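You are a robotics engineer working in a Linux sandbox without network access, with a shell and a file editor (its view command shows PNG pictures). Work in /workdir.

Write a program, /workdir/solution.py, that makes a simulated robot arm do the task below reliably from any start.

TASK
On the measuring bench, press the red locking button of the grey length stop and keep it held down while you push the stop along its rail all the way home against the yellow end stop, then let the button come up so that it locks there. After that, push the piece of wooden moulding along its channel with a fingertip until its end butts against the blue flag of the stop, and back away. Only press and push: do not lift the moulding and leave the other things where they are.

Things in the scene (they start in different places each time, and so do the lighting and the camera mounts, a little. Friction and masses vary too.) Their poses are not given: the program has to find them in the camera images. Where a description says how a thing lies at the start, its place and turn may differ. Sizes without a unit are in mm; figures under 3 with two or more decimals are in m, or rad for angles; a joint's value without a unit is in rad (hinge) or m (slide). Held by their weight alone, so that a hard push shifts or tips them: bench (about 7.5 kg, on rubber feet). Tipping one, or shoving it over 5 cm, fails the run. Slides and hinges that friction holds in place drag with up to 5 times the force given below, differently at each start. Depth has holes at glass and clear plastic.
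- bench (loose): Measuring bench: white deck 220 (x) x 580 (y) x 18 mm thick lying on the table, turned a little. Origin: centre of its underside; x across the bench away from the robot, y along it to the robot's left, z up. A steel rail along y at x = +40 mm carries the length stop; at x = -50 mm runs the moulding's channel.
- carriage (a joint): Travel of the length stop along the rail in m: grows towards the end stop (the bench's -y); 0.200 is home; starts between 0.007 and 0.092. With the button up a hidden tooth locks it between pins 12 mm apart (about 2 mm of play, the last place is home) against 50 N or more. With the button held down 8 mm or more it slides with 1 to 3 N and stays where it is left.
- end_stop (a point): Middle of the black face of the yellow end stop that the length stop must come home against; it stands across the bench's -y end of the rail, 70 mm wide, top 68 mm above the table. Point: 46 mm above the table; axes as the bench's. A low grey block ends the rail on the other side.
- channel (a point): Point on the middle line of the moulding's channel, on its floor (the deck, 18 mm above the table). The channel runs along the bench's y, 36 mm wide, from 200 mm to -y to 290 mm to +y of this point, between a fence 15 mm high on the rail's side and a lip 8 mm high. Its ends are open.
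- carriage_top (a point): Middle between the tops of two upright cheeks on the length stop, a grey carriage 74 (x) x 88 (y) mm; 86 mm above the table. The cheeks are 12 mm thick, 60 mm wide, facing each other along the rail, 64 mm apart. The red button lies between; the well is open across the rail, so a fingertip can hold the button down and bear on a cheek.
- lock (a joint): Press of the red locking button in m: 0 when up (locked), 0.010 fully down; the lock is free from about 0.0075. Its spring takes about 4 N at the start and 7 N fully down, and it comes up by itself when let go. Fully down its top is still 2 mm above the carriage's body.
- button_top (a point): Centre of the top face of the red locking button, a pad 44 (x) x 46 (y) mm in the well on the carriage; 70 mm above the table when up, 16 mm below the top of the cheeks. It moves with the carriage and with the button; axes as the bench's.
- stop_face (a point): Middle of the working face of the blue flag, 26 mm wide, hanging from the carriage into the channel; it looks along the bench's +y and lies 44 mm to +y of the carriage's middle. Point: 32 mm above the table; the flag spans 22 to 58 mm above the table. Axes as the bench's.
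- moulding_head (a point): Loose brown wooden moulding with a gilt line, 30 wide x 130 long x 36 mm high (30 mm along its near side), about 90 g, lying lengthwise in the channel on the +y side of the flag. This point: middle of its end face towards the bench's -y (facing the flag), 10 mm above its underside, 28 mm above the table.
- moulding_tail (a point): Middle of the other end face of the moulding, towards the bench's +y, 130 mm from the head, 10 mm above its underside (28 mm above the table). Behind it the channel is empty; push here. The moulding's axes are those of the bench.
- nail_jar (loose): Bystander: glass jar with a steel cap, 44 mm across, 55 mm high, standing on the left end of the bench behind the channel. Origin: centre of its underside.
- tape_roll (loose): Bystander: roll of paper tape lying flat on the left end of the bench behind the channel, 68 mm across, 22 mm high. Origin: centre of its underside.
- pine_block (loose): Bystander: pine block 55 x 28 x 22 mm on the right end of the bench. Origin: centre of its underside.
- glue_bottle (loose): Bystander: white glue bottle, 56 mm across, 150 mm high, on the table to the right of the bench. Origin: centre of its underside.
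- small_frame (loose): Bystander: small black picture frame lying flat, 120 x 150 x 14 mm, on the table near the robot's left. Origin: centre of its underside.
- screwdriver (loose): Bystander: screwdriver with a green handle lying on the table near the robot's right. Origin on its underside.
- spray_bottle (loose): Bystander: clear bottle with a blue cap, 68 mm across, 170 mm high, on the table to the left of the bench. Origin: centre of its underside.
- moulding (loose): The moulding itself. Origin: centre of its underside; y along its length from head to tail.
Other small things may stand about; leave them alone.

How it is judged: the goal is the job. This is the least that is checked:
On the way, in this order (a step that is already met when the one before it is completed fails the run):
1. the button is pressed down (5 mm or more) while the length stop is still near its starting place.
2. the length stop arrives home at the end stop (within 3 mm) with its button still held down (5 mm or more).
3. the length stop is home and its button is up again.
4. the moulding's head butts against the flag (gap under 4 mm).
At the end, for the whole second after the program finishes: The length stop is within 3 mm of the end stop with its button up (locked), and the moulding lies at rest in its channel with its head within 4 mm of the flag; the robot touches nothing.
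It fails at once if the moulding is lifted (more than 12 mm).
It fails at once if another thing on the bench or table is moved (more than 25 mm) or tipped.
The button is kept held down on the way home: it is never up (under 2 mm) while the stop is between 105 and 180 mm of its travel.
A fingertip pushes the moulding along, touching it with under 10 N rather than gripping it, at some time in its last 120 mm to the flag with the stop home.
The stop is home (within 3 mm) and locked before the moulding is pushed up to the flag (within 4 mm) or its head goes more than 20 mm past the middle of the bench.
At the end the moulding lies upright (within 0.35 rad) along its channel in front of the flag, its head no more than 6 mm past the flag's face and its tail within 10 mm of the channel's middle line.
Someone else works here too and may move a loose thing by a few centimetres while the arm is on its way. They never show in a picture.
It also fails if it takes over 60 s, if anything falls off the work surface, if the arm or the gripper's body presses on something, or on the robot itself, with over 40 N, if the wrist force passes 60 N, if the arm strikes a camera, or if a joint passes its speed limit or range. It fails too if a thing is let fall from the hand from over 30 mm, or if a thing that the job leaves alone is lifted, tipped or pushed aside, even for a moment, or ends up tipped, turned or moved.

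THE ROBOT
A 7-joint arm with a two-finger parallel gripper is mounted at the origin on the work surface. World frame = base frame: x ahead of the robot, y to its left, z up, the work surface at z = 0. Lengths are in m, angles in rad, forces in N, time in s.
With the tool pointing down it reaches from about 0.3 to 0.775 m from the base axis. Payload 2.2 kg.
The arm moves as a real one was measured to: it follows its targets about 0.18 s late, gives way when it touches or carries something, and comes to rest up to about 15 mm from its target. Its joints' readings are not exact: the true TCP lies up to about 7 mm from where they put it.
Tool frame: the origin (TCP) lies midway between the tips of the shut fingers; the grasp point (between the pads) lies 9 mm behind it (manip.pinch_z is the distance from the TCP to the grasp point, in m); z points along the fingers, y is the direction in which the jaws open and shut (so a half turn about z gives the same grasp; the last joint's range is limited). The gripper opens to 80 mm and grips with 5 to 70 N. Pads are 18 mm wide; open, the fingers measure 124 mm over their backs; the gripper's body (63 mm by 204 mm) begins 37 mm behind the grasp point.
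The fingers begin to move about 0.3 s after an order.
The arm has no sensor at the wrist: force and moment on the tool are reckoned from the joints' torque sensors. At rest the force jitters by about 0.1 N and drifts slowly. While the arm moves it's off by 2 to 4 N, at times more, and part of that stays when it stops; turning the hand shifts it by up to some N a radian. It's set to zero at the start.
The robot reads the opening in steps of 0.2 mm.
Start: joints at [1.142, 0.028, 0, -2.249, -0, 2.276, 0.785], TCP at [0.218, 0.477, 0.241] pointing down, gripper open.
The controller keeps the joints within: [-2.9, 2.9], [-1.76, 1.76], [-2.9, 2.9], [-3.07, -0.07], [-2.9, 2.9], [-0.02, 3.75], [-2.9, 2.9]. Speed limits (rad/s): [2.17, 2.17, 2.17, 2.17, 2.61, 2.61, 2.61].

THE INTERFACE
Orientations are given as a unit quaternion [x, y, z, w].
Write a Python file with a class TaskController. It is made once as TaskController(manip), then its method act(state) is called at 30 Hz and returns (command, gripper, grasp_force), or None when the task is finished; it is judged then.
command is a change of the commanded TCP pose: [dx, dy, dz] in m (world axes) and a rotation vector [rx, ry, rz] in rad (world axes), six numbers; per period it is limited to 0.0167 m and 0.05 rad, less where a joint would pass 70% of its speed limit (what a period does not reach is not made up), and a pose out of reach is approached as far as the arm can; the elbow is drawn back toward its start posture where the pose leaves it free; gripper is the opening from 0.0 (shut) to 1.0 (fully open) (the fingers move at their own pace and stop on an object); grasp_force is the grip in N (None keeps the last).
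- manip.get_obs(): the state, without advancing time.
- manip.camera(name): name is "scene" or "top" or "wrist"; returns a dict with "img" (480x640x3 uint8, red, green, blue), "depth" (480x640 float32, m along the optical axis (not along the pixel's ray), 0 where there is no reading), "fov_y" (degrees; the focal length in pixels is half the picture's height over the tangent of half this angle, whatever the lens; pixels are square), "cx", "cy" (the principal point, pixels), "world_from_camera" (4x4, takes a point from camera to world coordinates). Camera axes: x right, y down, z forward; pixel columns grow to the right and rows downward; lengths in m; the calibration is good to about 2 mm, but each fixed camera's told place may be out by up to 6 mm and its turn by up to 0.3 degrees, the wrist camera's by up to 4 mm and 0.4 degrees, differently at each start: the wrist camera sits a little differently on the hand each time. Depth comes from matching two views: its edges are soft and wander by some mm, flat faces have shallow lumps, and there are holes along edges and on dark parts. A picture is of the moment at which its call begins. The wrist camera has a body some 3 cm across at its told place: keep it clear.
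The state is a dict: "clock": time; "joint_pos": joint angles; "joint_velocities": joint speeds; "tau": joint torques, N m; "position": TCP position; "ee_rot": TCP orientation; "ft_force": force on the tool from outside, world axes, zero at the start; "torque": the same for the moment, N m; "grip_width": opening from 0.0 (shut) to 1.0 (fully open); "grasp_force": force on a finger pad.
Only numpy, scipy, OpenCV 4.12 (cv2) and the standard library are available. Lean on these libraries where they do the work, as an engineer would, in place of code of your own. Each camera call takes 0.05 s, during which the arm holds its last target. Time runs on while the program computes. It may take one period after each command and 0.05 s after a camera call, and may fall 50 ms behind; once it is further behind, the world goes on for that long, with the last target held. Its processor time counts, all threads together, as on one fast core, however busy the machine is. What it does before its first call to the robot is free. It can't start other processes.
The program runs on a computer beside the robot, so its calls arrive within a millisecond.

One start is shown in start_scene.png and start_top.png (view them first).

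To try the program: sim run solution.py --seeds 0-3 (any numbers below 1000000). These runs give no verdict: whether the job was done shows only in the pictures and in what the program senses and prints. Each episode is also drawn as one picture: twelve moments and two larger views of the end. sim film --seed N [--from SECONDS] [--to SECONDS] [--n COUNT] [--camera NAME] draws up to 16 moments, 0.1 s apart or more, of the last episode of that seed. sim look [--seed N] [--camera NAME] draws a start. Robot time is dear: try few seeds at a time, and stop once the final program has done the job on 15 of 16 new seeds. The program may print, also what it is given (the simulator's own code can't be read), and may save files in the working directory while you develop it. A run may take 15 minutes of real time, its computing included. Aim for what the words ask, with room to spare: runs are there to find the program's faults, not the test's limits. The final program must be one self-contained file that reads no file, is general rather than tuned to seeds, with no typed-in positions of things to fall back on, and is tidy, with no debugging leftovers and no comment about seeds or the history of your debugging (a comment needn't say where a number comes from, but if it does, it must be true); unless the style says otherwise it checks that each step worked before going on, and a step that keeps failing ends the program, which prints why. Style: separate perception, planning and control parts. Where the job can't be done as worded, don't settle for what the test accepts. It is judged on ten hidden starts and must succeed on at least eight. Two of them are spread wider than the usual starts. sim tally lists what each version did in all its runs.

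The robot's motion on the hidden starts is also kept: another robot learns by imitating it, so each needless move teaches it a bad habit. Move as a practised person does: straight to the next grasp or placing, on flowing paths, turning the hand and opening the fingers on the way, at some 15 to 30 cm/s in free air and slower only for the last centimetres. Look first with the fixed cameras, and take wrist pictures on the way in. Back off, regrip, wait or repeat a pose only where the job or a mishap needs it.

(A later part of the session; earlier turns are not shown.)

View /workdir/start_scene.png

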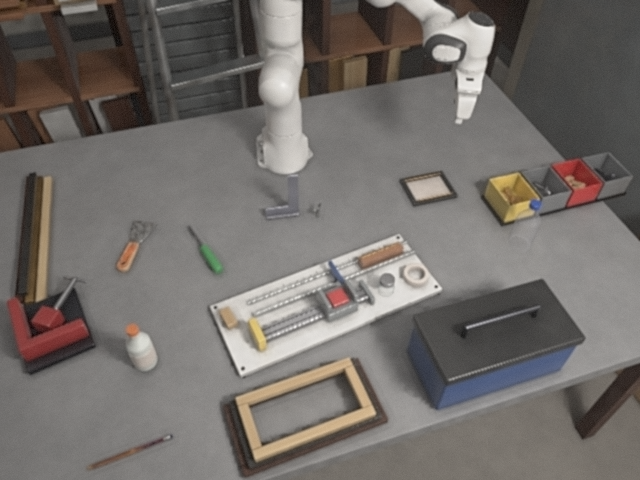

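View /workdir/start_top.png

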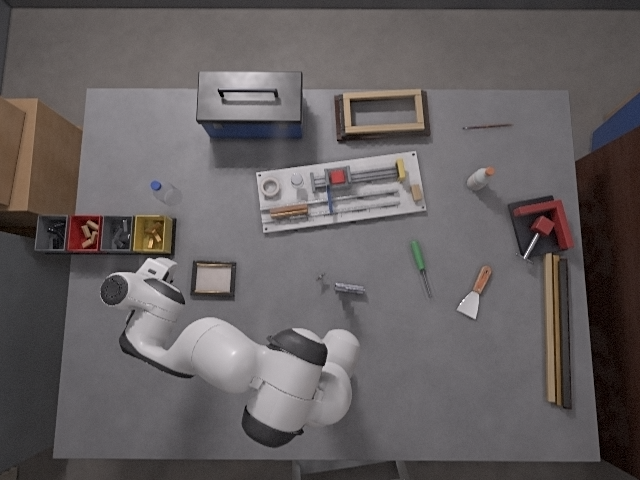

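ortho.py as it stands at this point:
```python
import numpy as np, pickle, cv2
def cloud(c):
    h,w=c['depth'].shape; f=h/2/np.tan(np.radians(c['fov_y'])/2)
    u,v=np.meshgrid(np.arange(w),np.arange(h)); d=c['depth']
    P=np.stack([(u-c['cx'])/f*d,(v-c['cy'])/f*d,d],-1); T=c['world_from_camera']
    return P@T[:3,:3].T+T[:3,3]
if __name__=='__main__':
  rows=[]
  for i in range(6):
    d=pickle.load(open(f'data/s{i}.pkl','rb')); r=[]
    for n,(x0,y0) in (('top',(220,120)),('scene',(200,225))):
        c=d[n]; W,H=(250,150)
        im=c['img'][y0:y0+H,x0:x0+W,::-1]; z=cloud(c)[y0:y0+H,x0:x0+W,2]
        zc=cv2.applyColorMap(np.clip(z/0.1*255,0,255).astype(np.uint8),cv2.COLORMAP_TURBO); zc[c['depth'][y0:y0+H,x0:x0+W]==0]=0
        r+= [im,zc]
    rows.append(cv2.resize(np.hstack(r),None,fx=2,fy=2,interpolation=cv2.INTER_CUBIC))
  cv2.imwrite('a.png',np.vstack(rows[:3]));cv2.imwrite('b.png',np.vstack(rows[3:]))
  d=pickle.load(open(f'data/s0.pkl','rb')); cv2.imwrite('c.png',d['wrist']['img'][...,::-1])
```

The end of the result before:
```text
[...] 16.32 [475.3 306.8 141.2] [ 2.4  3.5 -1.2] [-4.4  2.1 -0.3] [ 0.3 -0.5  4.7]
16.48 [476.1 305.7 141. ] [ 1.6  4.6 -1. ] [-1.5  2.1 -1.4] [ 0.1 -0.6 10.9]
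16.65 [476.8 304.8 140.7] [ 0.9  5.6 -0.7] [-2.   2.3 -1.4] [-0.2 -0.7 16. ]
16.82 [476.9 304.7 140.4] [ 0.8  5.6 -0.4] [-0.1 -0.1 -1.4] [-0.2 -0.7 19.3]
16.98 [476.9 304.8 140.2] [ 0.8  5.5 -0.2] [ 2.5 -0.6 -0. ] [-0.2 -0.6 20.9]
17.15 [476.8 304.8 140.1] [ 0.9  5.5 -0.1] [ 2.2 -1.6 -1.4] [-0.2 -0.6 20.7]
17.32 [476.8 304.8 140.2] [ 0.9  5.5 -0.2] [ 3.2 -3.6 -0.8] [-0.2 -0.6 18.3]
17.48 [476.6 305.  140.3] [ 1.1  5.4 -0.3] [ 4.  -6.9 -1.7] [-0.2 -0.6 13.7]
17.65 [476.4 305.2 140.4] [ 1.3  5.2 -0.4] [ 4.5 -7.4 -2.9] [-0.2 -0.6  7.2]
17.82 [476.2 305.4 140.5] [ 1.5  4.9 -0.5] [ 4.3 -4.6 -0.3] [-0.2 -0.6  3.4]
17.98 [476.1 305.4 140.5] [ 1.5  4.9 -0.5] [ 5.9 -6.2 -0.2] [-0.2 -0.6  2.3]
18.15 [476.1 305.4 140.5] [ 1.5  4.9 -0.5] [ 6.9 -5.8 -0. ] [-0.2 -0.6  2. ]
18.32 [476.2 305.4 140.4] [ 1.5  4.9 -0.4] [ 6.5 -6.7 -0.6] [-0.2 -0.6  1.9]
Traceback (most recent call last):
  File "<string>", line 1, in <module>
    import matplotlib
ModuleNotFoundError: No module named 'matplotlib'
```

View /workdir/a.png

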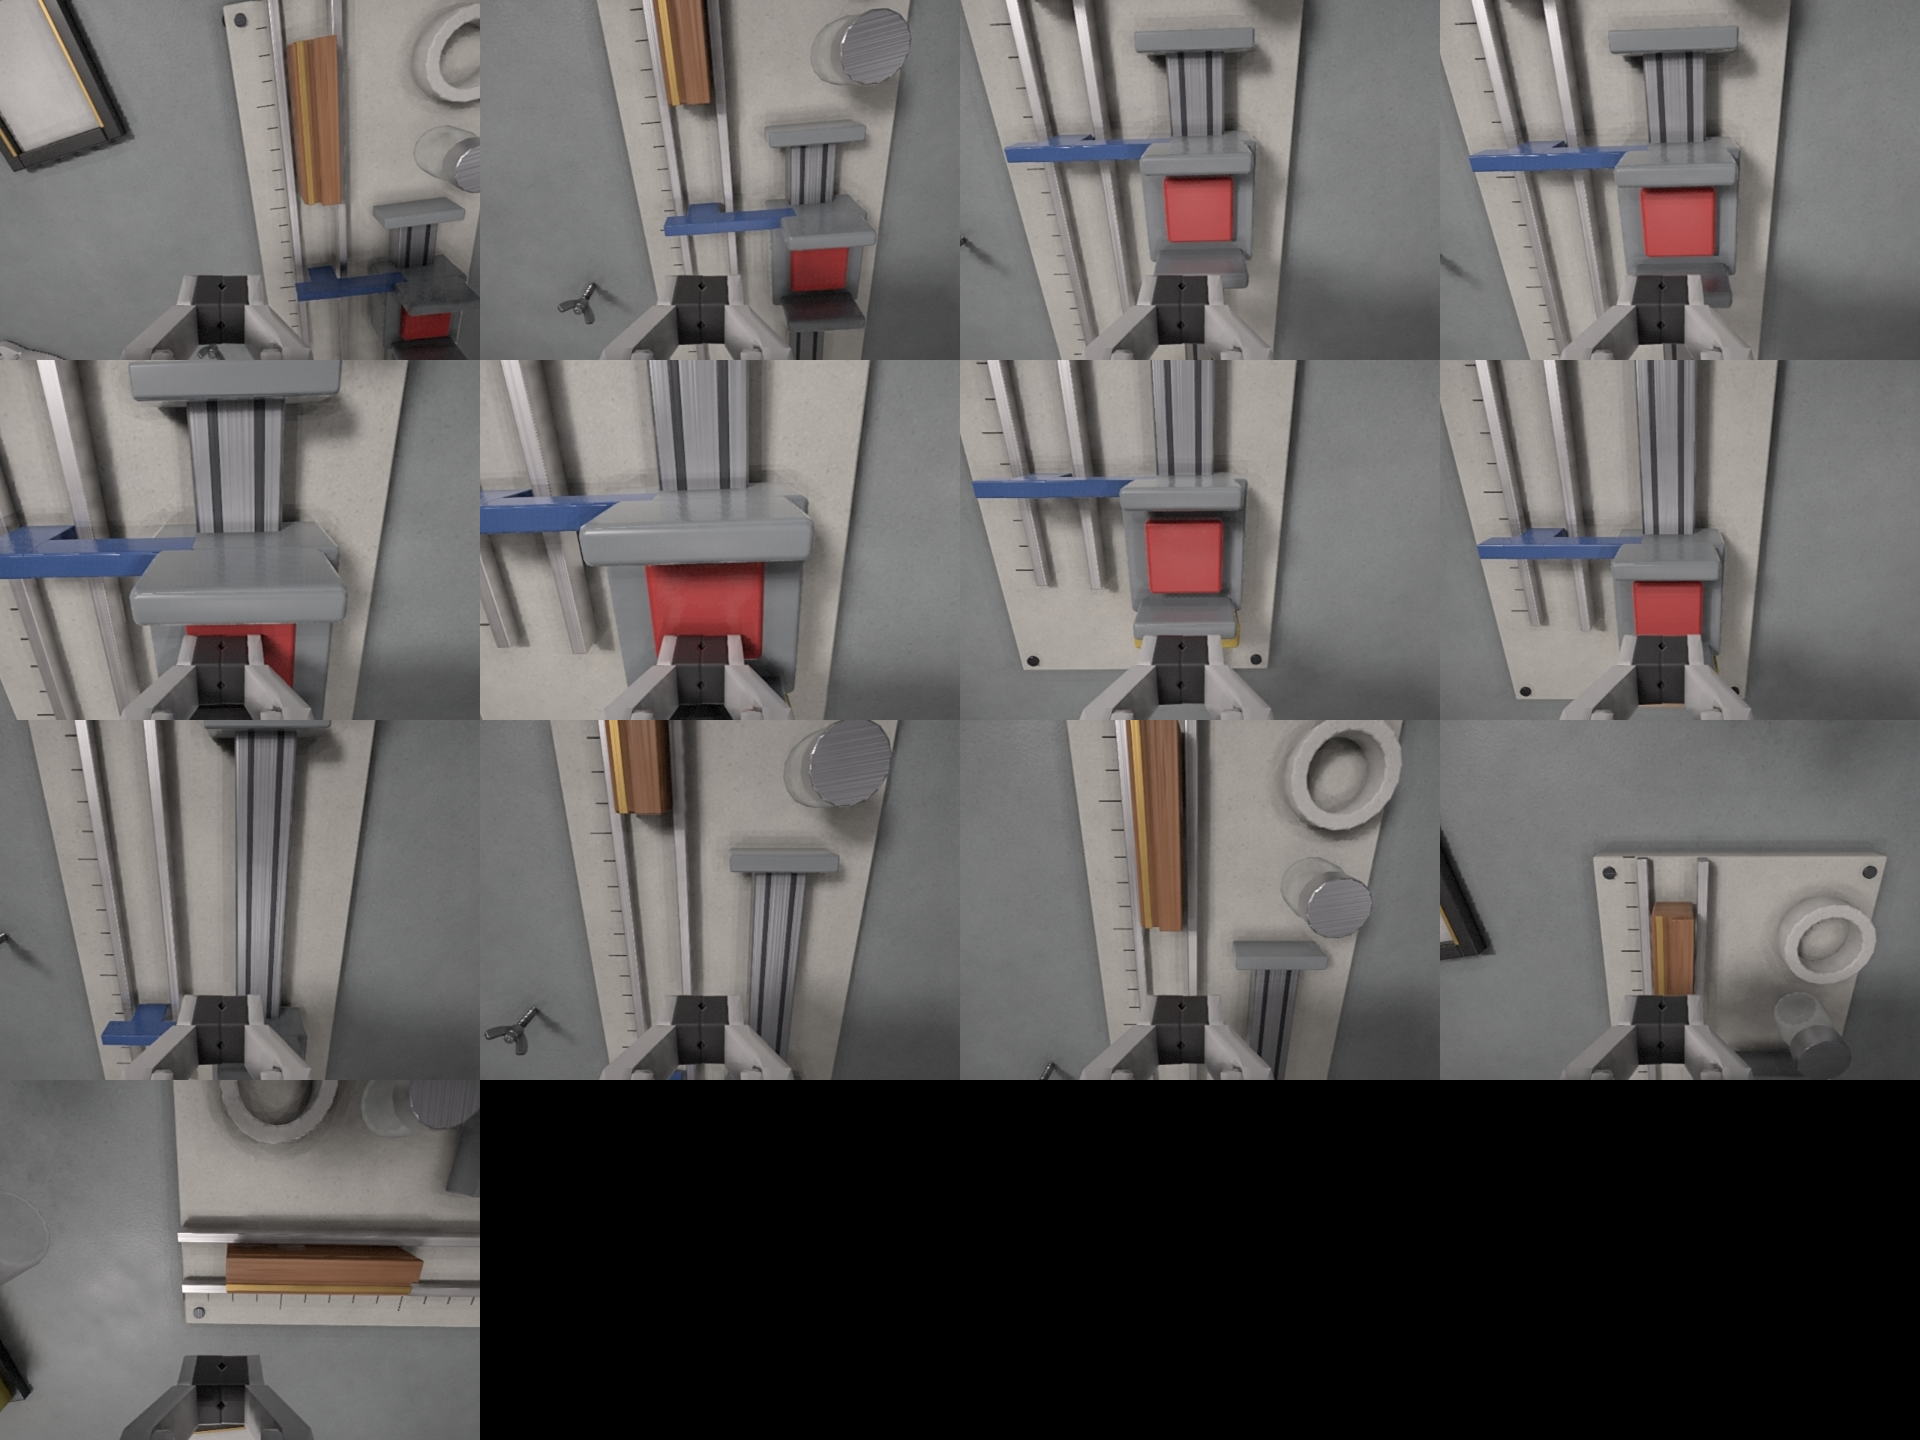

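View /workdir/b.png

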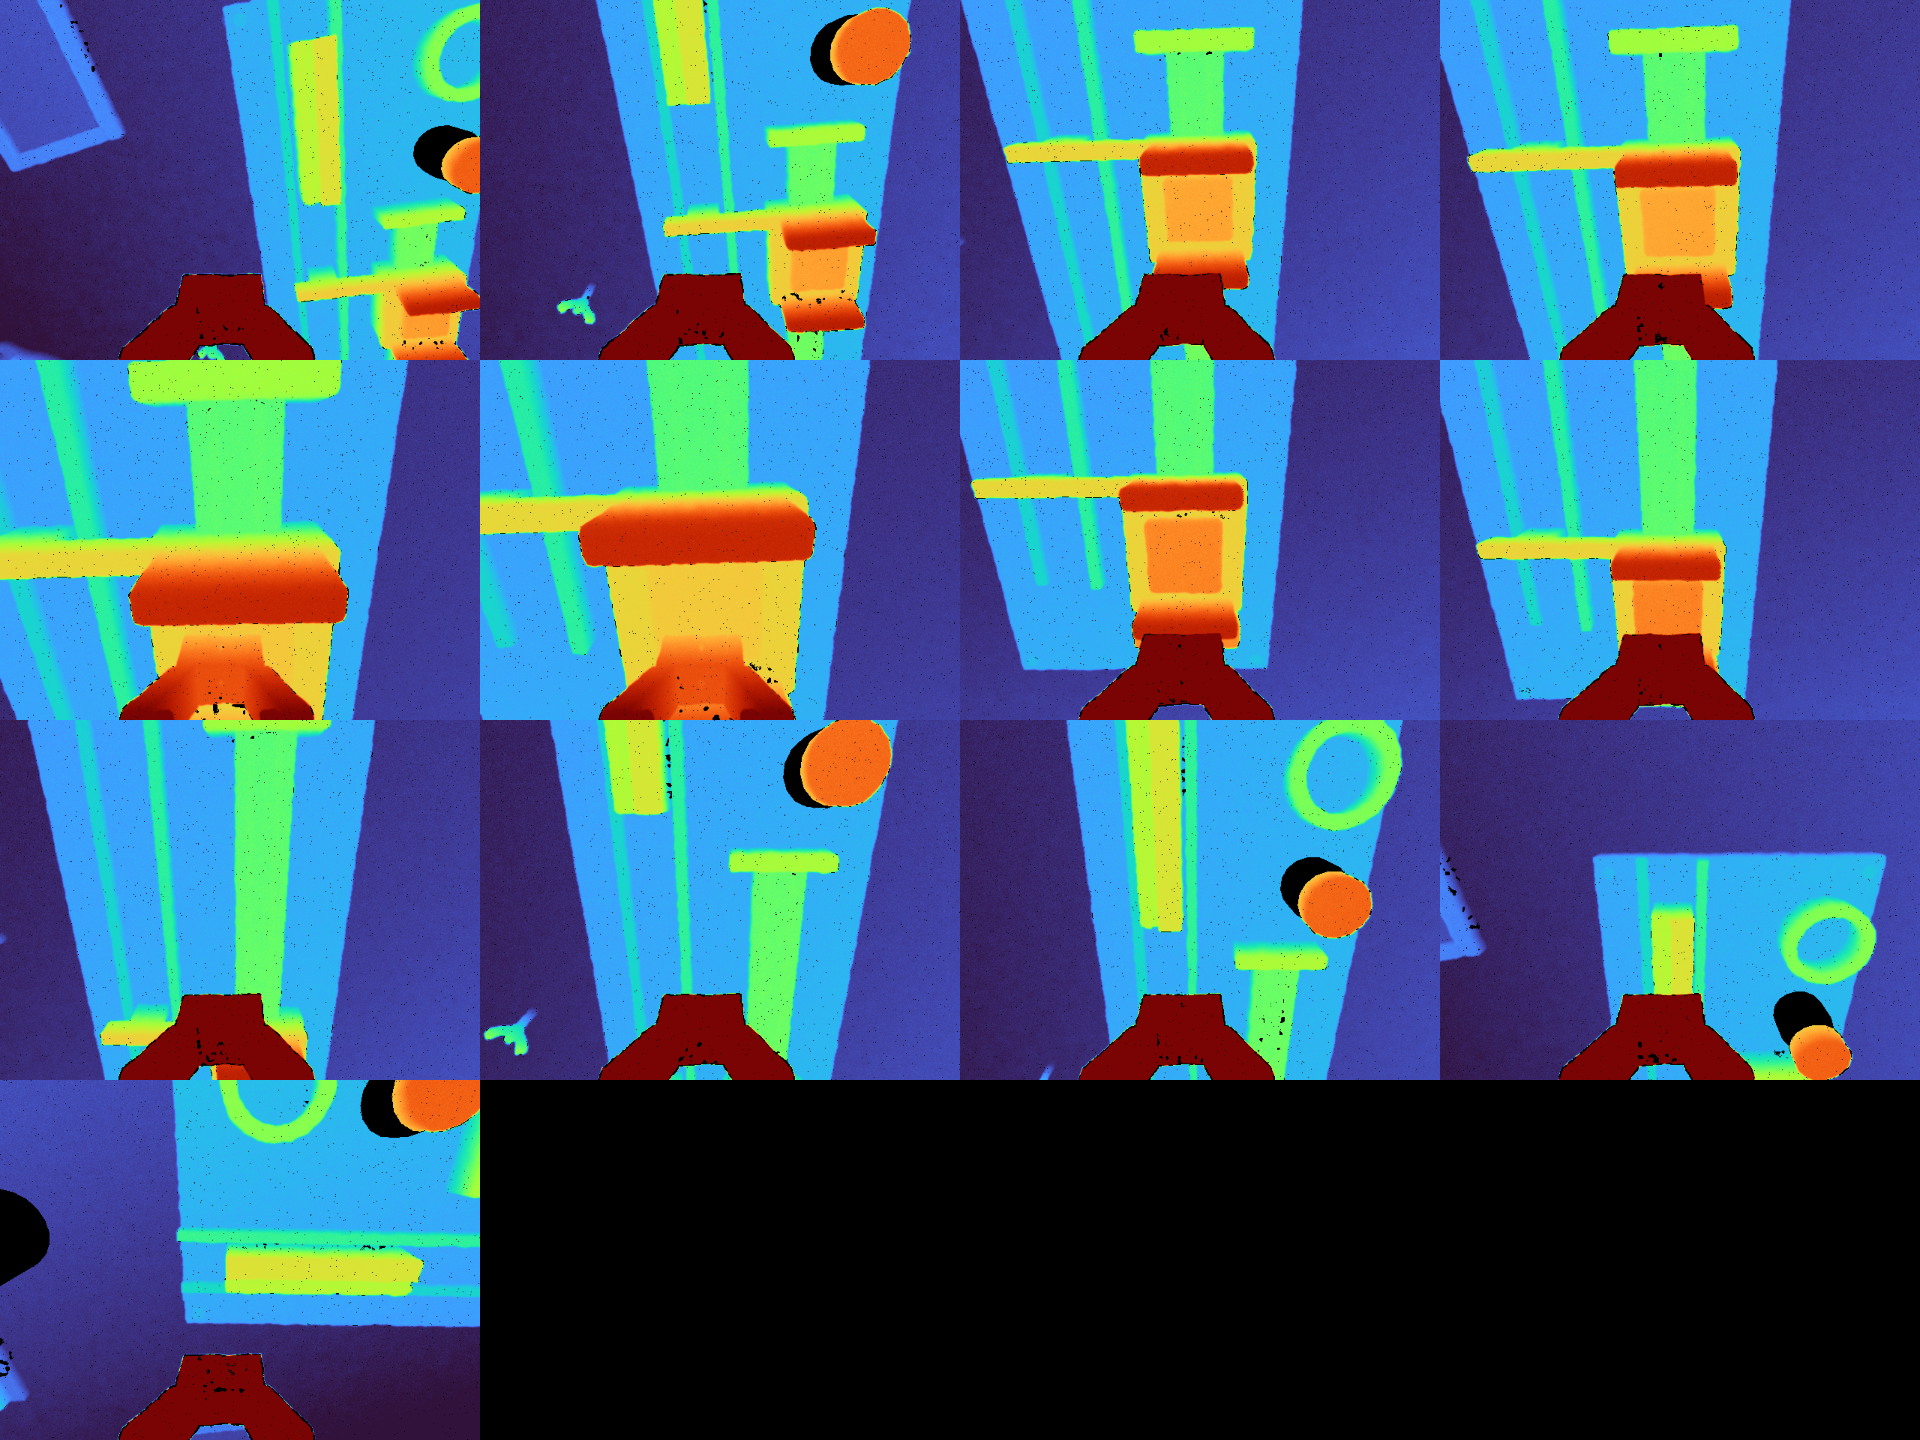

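```bash
cd /workdir; cat > t2.py <<'E'
import numpy as np,pickle,cv2
from ortho import cloud
from scipy.spatial.transform import Rotation as R
np.set_printoptions(precision=1,suppress=True,linewidth=200)
log,pics=pickle.load(open('data/ex.pkl','rb'))
yaw=-0.2; Rm=R.from_euler('z',yaw).as_matrix(); o=np.array([0.513,0.034,0])-Rm@[0.04,0,0]
out=[]
for k,(p,st) in enumerate(pics):
    P=(cloud(p)-o)@Rm; ok=p['depth']>0
    m=ok&(abs(P[...,0])<0.1)&(abs(P[...,2]-0.02)<0.008)
    for t in (0.003,0.0015,0.001,0):
        A=np.c_[P[m][:,:2],np.ones(m.sum())]; c=np.linalg.lstsq(A,P[m][:,2],rcond=None)[0]
        h=P[...,2]-(P[...,0]*c[0]+P[...,1]*c[1]+c[2])+0.018
        if t: m=ok&(abs(P[...,0])<0.1)&(abs(h-0.018)<t)
    hh,e=np.histogram(h[ok]*1000,np.arange(-5.5,95)); pk=[(int(e[i]+.5),int(hh[i])) for i in range(1,len(hh)-1) if hh[i]>hh[i-1] and hh[i]>=hh[i+1] and hh[i]>500]
    print(k,'plane',c*1000,pk)
    for name,lv in (('cheek',86),('block',50),('mould',54),('fence',33),('rail',40)):
        n,l=cv2.connectedComponents(cv2.morphologyEx((ok&(abs(h*1000-lv)<2.5)).astype(np.uint8),cv2.MORPH_OPEN,np.ones((3,3))))
        for j in range(1,n):
            q=l==j
            if q.sum()>600 and k in (0,1,2,6,9,10,11): 
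                r=cv2.minAreaRect((P[q][:,:2]*1000).astype(np.float32)); print('    ',name,q.sum(),np.array(r[0]),np.array(r[1]),'%.1f'%r[2],'h %.1f'%np.median(h[q]*1000))
    if k in (0,1,6,10,11):
        im=np.zeros((620,280,3),np.uint8); i=np.round(330-P[...,1]*1000).astype(int); j=np.round(P[...,0]*1000+140).astype(int); g=ok&(i>=0)&(i<620)&(j>=0)&(j<280)&(h<0.095)
        od=np.argsort(h[g]); im[i[g][od],j[g][od]]=p['img'][g][od][:,::-1]; out.append(im)
cv2.imwrite('a.png',cv2.resize(np.hstack(out),None,fx=1.4,fy=1.4))
p,st=pics[2]; Q=(cloud(p)-st['position'])@R.from_quat(st['ee_rot']).as_matrix()*1000; ok=p['depth']>0
print('cam in tool',(p['world_from_camera'][:3,3]-st['position'])@R.from_quat(st['ee_rot']).as_matrix()*1000)
for z in range(6,-46,-3):
    m=ok&(abs(Q[...,2]-z)<1.5)
    if m.sum()>20: print(z,m.sum(),np.percentile(Q[m][:,0],[2,50,98]),np.percentile(Q[m][:,1],[1,99]))
E
python3 t2.py
```

View /workdir/a.png

View /workdir/pics/film_7_0.png

```text
0 plane [12.1  2.2 23.7] [(0, 57981), (6, 8473), (10, 579), (14, 3527), (18, 40504), (26, 2955), (33, 2117), (38, 2211), (48, 2578), (54, 3328), (58, 1897), (65, 1330), (73, 1201), (86, 523)]
     cheek 1218 [41.6 37. ] [57.  12.8] 1.2 h 85.5
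     block 2787 [-55.1 194.7] [ 14.  127.7] 0.7 h 48.6
     mould 6043 [-41.2 194.4] [ 16.3 128.7] 0.3 h 53.8
     fence 1174 [-26.7 244.9] [ 8.6 76.8] 0.6 h 32.8
     fence 1584 [-25.4 119.6] [  8.6 172.8] 0.5 h 32.7
     fence 759 [-24.4 -41.7] [  8.9 100.4] 0.5 h 32.7
     rail 3282 [ 55.  229.4] [39.2 65.8] 8.6 h 39.7
     rail 1085 [41.7 55.1] [69.2 36.7] 50.4 h 38.5
1 plane [11.  -3.  23.3] [(0, 72373), (18, 41551), (26, 2434), (33, 2298), (38, 3617), (46, 1513), (48, 1711), (54, 2551), (58, 3226), (65, 2494), (73, 3983), (86, 1632)]
     cheek 1999 [41.6 34.9] [58.8 12.3] 1.8 h 85.6
     cheek 1445 [ 42.8 -40.4] [58.4 13.5] 0.2 h 85.6
     block 1852 [-57.  159.3] [ 9.7 62. ] 0.0 h 48.6
     mould 4509 [-41.4 158.4] [60.6 16.2] 89.8 h 53.9
     fence 3435 [-26.  113.4] [  8.2 156.1] 0.9 h 32.8
     rail 1700 [42.1 62.1] [31.1 49.4] 9.7 h 38.4
     rail 713 [  41.4 -125.7] [32.1 35.6] 51.6 h 38.2
2 plane [10.2 -7.6 22.5] [(0, 69614), (18, 49593), (22, 1039), (26, 3588), (33, 2804), (38, 4590), (46, 2218), (58, 5433), (65, 4374), (86, 2143)]
     cheek 3759 [41.7 33.5] [59.  11.6] 0.4 h 85.7
     cheek 644 [ 63.4 -41.9] [11.8 16.4] 87.6 h 85.7
     fence 2979 [-25.9  77.9] [ 8.9 84.2] 0.5 h 32.8
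     fence 2517 [-24.5 -48.4] [  9.  139.2] 0.6 h 32.7
     rail 1078 [52.3 69.6] [11.7 41.1] 0.4 h 38.4
     rail 858 [36.3 73.3] [27.3 17.4] 83.3 h 38.2
     rail 887 [36.2 49.1] [21.4 21.1] 1.5 h 38.3
3 plane [10.2 -7.4 22.4] [(0, 63828), (18, 52910), (26, 3881), (33, 3042), (38, 5310), (46, 2574), (58, 6358), (65, 5156), (86, 2450)]
4 plane [ 9.2 -5.4 22.1] [(0, 37899), (18, 58946), (26, 3289), (33, 5402), (38, 11917), (46, 7227), (52, 628), (58, 8718), (60, 3093), (63, 740), (65, 702), (67, 764), (71, 800), (73, 884), (78, 2623), (81, 1255), (86, 7307)]
5 plane [  6.4 -10.   20.4] [(0, 42357), (18, 59742), (26, 1977), (33, 4634), (38, 11455), (58, 12571), (60, 9803), (67, 616), (69, 608), (77, 2404), (86, 8839)]
6 plane [  7.  -12.1  20.3] [(0, 71341), (18, 49164), (26, 2566), (33, 2225), (38, 6130), (58, 6525), (70, 5510), (86, 3288)]
     cheek 4652 [  41.8 -121. ] [58.7 11.3] 0.6 h 85.7
     cheek 2252 [  42.7 -196.4] [58.7 12.1] 0.5 h 85.7
     fence 2688 [-26. -85.] [ 9.1 64.9] 1.2 h 32.7
     fence 1726 [ -24.9 -165.9] [ 9.1 67.8] 1.0 h 32.7
     rail 1997 [ 48.4 -87.1] [57.3 16.7] 89.0 h 38.3
     rail 899 [ 34.2 -86.5] [12.9 31.2] 14.4 h 38.3
7 plane [  8.  -11.2  20.9] [(0, 69081), (18, 53403), (26, 2951), (33, 2593), (38, 9064), (58, 4157), (70, 3722), (86, 1656)]
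8 plane [ 9.9 -7.7 22.2] [(0, 67772), (18, 59607), (26, 3524), (33, 3064), (38, 13642), (46, 1002), (58, 643)]
9 plane [11.2 -4.4 23. ] [(0, 66198), (18, 57927), (26, 2814), (33, 2985), (38, 8209), (46, 1709), (48, 1403), (54, 2369), (73, 5202)]
     block 1950 [-55.  151.6] [47.7 12.7] 89.9 h 48.6
     mould 4729 [-41.3 151.1] [16.5 46.8] 0.6 h 53.8
     fence 5133 [-25.7  83.1] [  8.2 192.2] 0.5 h 32.8
     rail 2543 [52.1 47.3] [29.4 93.4] 16.5 h 38.3
     rail 4219 [43.  -2.9] [ 32.9 145.7] 0.9 h 38.3
10 plane [11.8 -1.5 23.3] [(0, 67735), (18, 51473), (26, 2658), (33, 2903), (38, 4878), (48, 3084), (54, 4939), (73, 3130)]
     block 4165 [-55.6 192.6] [ 13.1 127.4] 0.5 h 48.6
     mould 9452 [-41.5 192. ] [ 16.4 127. ] 0.3 h 53.9
     fence 4549 [-26.2 160.2] [  7.4 199.7] 0.5 h 32.8
     rail 8053 [ 68.8 228.1] [67.4 62.8] 0.8 h 39.8
     rail 3717 [43.  29.2] [ 33.7 122.7] 0.8 h 38.2
11 plane [13.2  1.5 23.3] [(0, 100782), (6, 558), (14, 1511), (18, 30492), (26, 1830), (33, 1507), (40, 2442), (48, 1160), (54, 1632), (73, 1923)]
     block 1679 [-55.  226.9] [64.6 13.1] 89.4 h 48.6
     mould 2803 [-41.3 229.1] [15.9 61.8] 0.9 h 53.8
     fence 2158 [-26.1 238.6] [  7.7 111.8] 0.7 h 32.8
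     rail 4756 [ 70.  231.1] [65.4 68.1] 55.1 h 39.7
12 plane [19.7  8.  22.1] [(0, 79919), (6, 642), (18, 44449), (26, 1544), (33, 3091), (40, 2570), (49, 1872), (54, 4182), (73, 2729)]
cam in tool [ 79.4   6.7 -92.6]
6 27 [-40.4  -1.7  -0.3] [-34.6  14.7]
3 49 [-31.3   0.6   2.7] [-36.5  19.9]
0 46 [-38.8   2.7   4.5] [-30.5  15.8]
-3 77 [-30.1   5.6   7.2] [-30.1  23.3]
-6 492 [-11.    7.6   8.4] [-13.8  15.9]
-9 816 [-18.6   7.8   8.7] [-14.4  14.9]
-12 890 [-14.6   7.8   8.8] [-15.5  15.8]
-15 1007 [-14.3   7.8   8.8] [-13.4  15.7]
-18 2654 [-10.    3.9   8.6] [-12.8  14.6]
-21 2783 [-8.8  2.3  8.6] [-14.4  16.9]
-24 1582 [-8.8  4.5  9.1] [-17.2  18.9]
-27 1621 [-7.2  6.1  9.4] [-20.   21.1]
-30 1376 [-3.1  8.1  9.8] [-21.   23.7]
-33 1160 [ 3.2  8.9 10. ] [-23.5  26. ]
-36 1224 [ 6.9  9.2 10.3] [-23.7  26. ]
-39 1498 [ 8.4  9.5 10.7] [-23.5  25.8]
```

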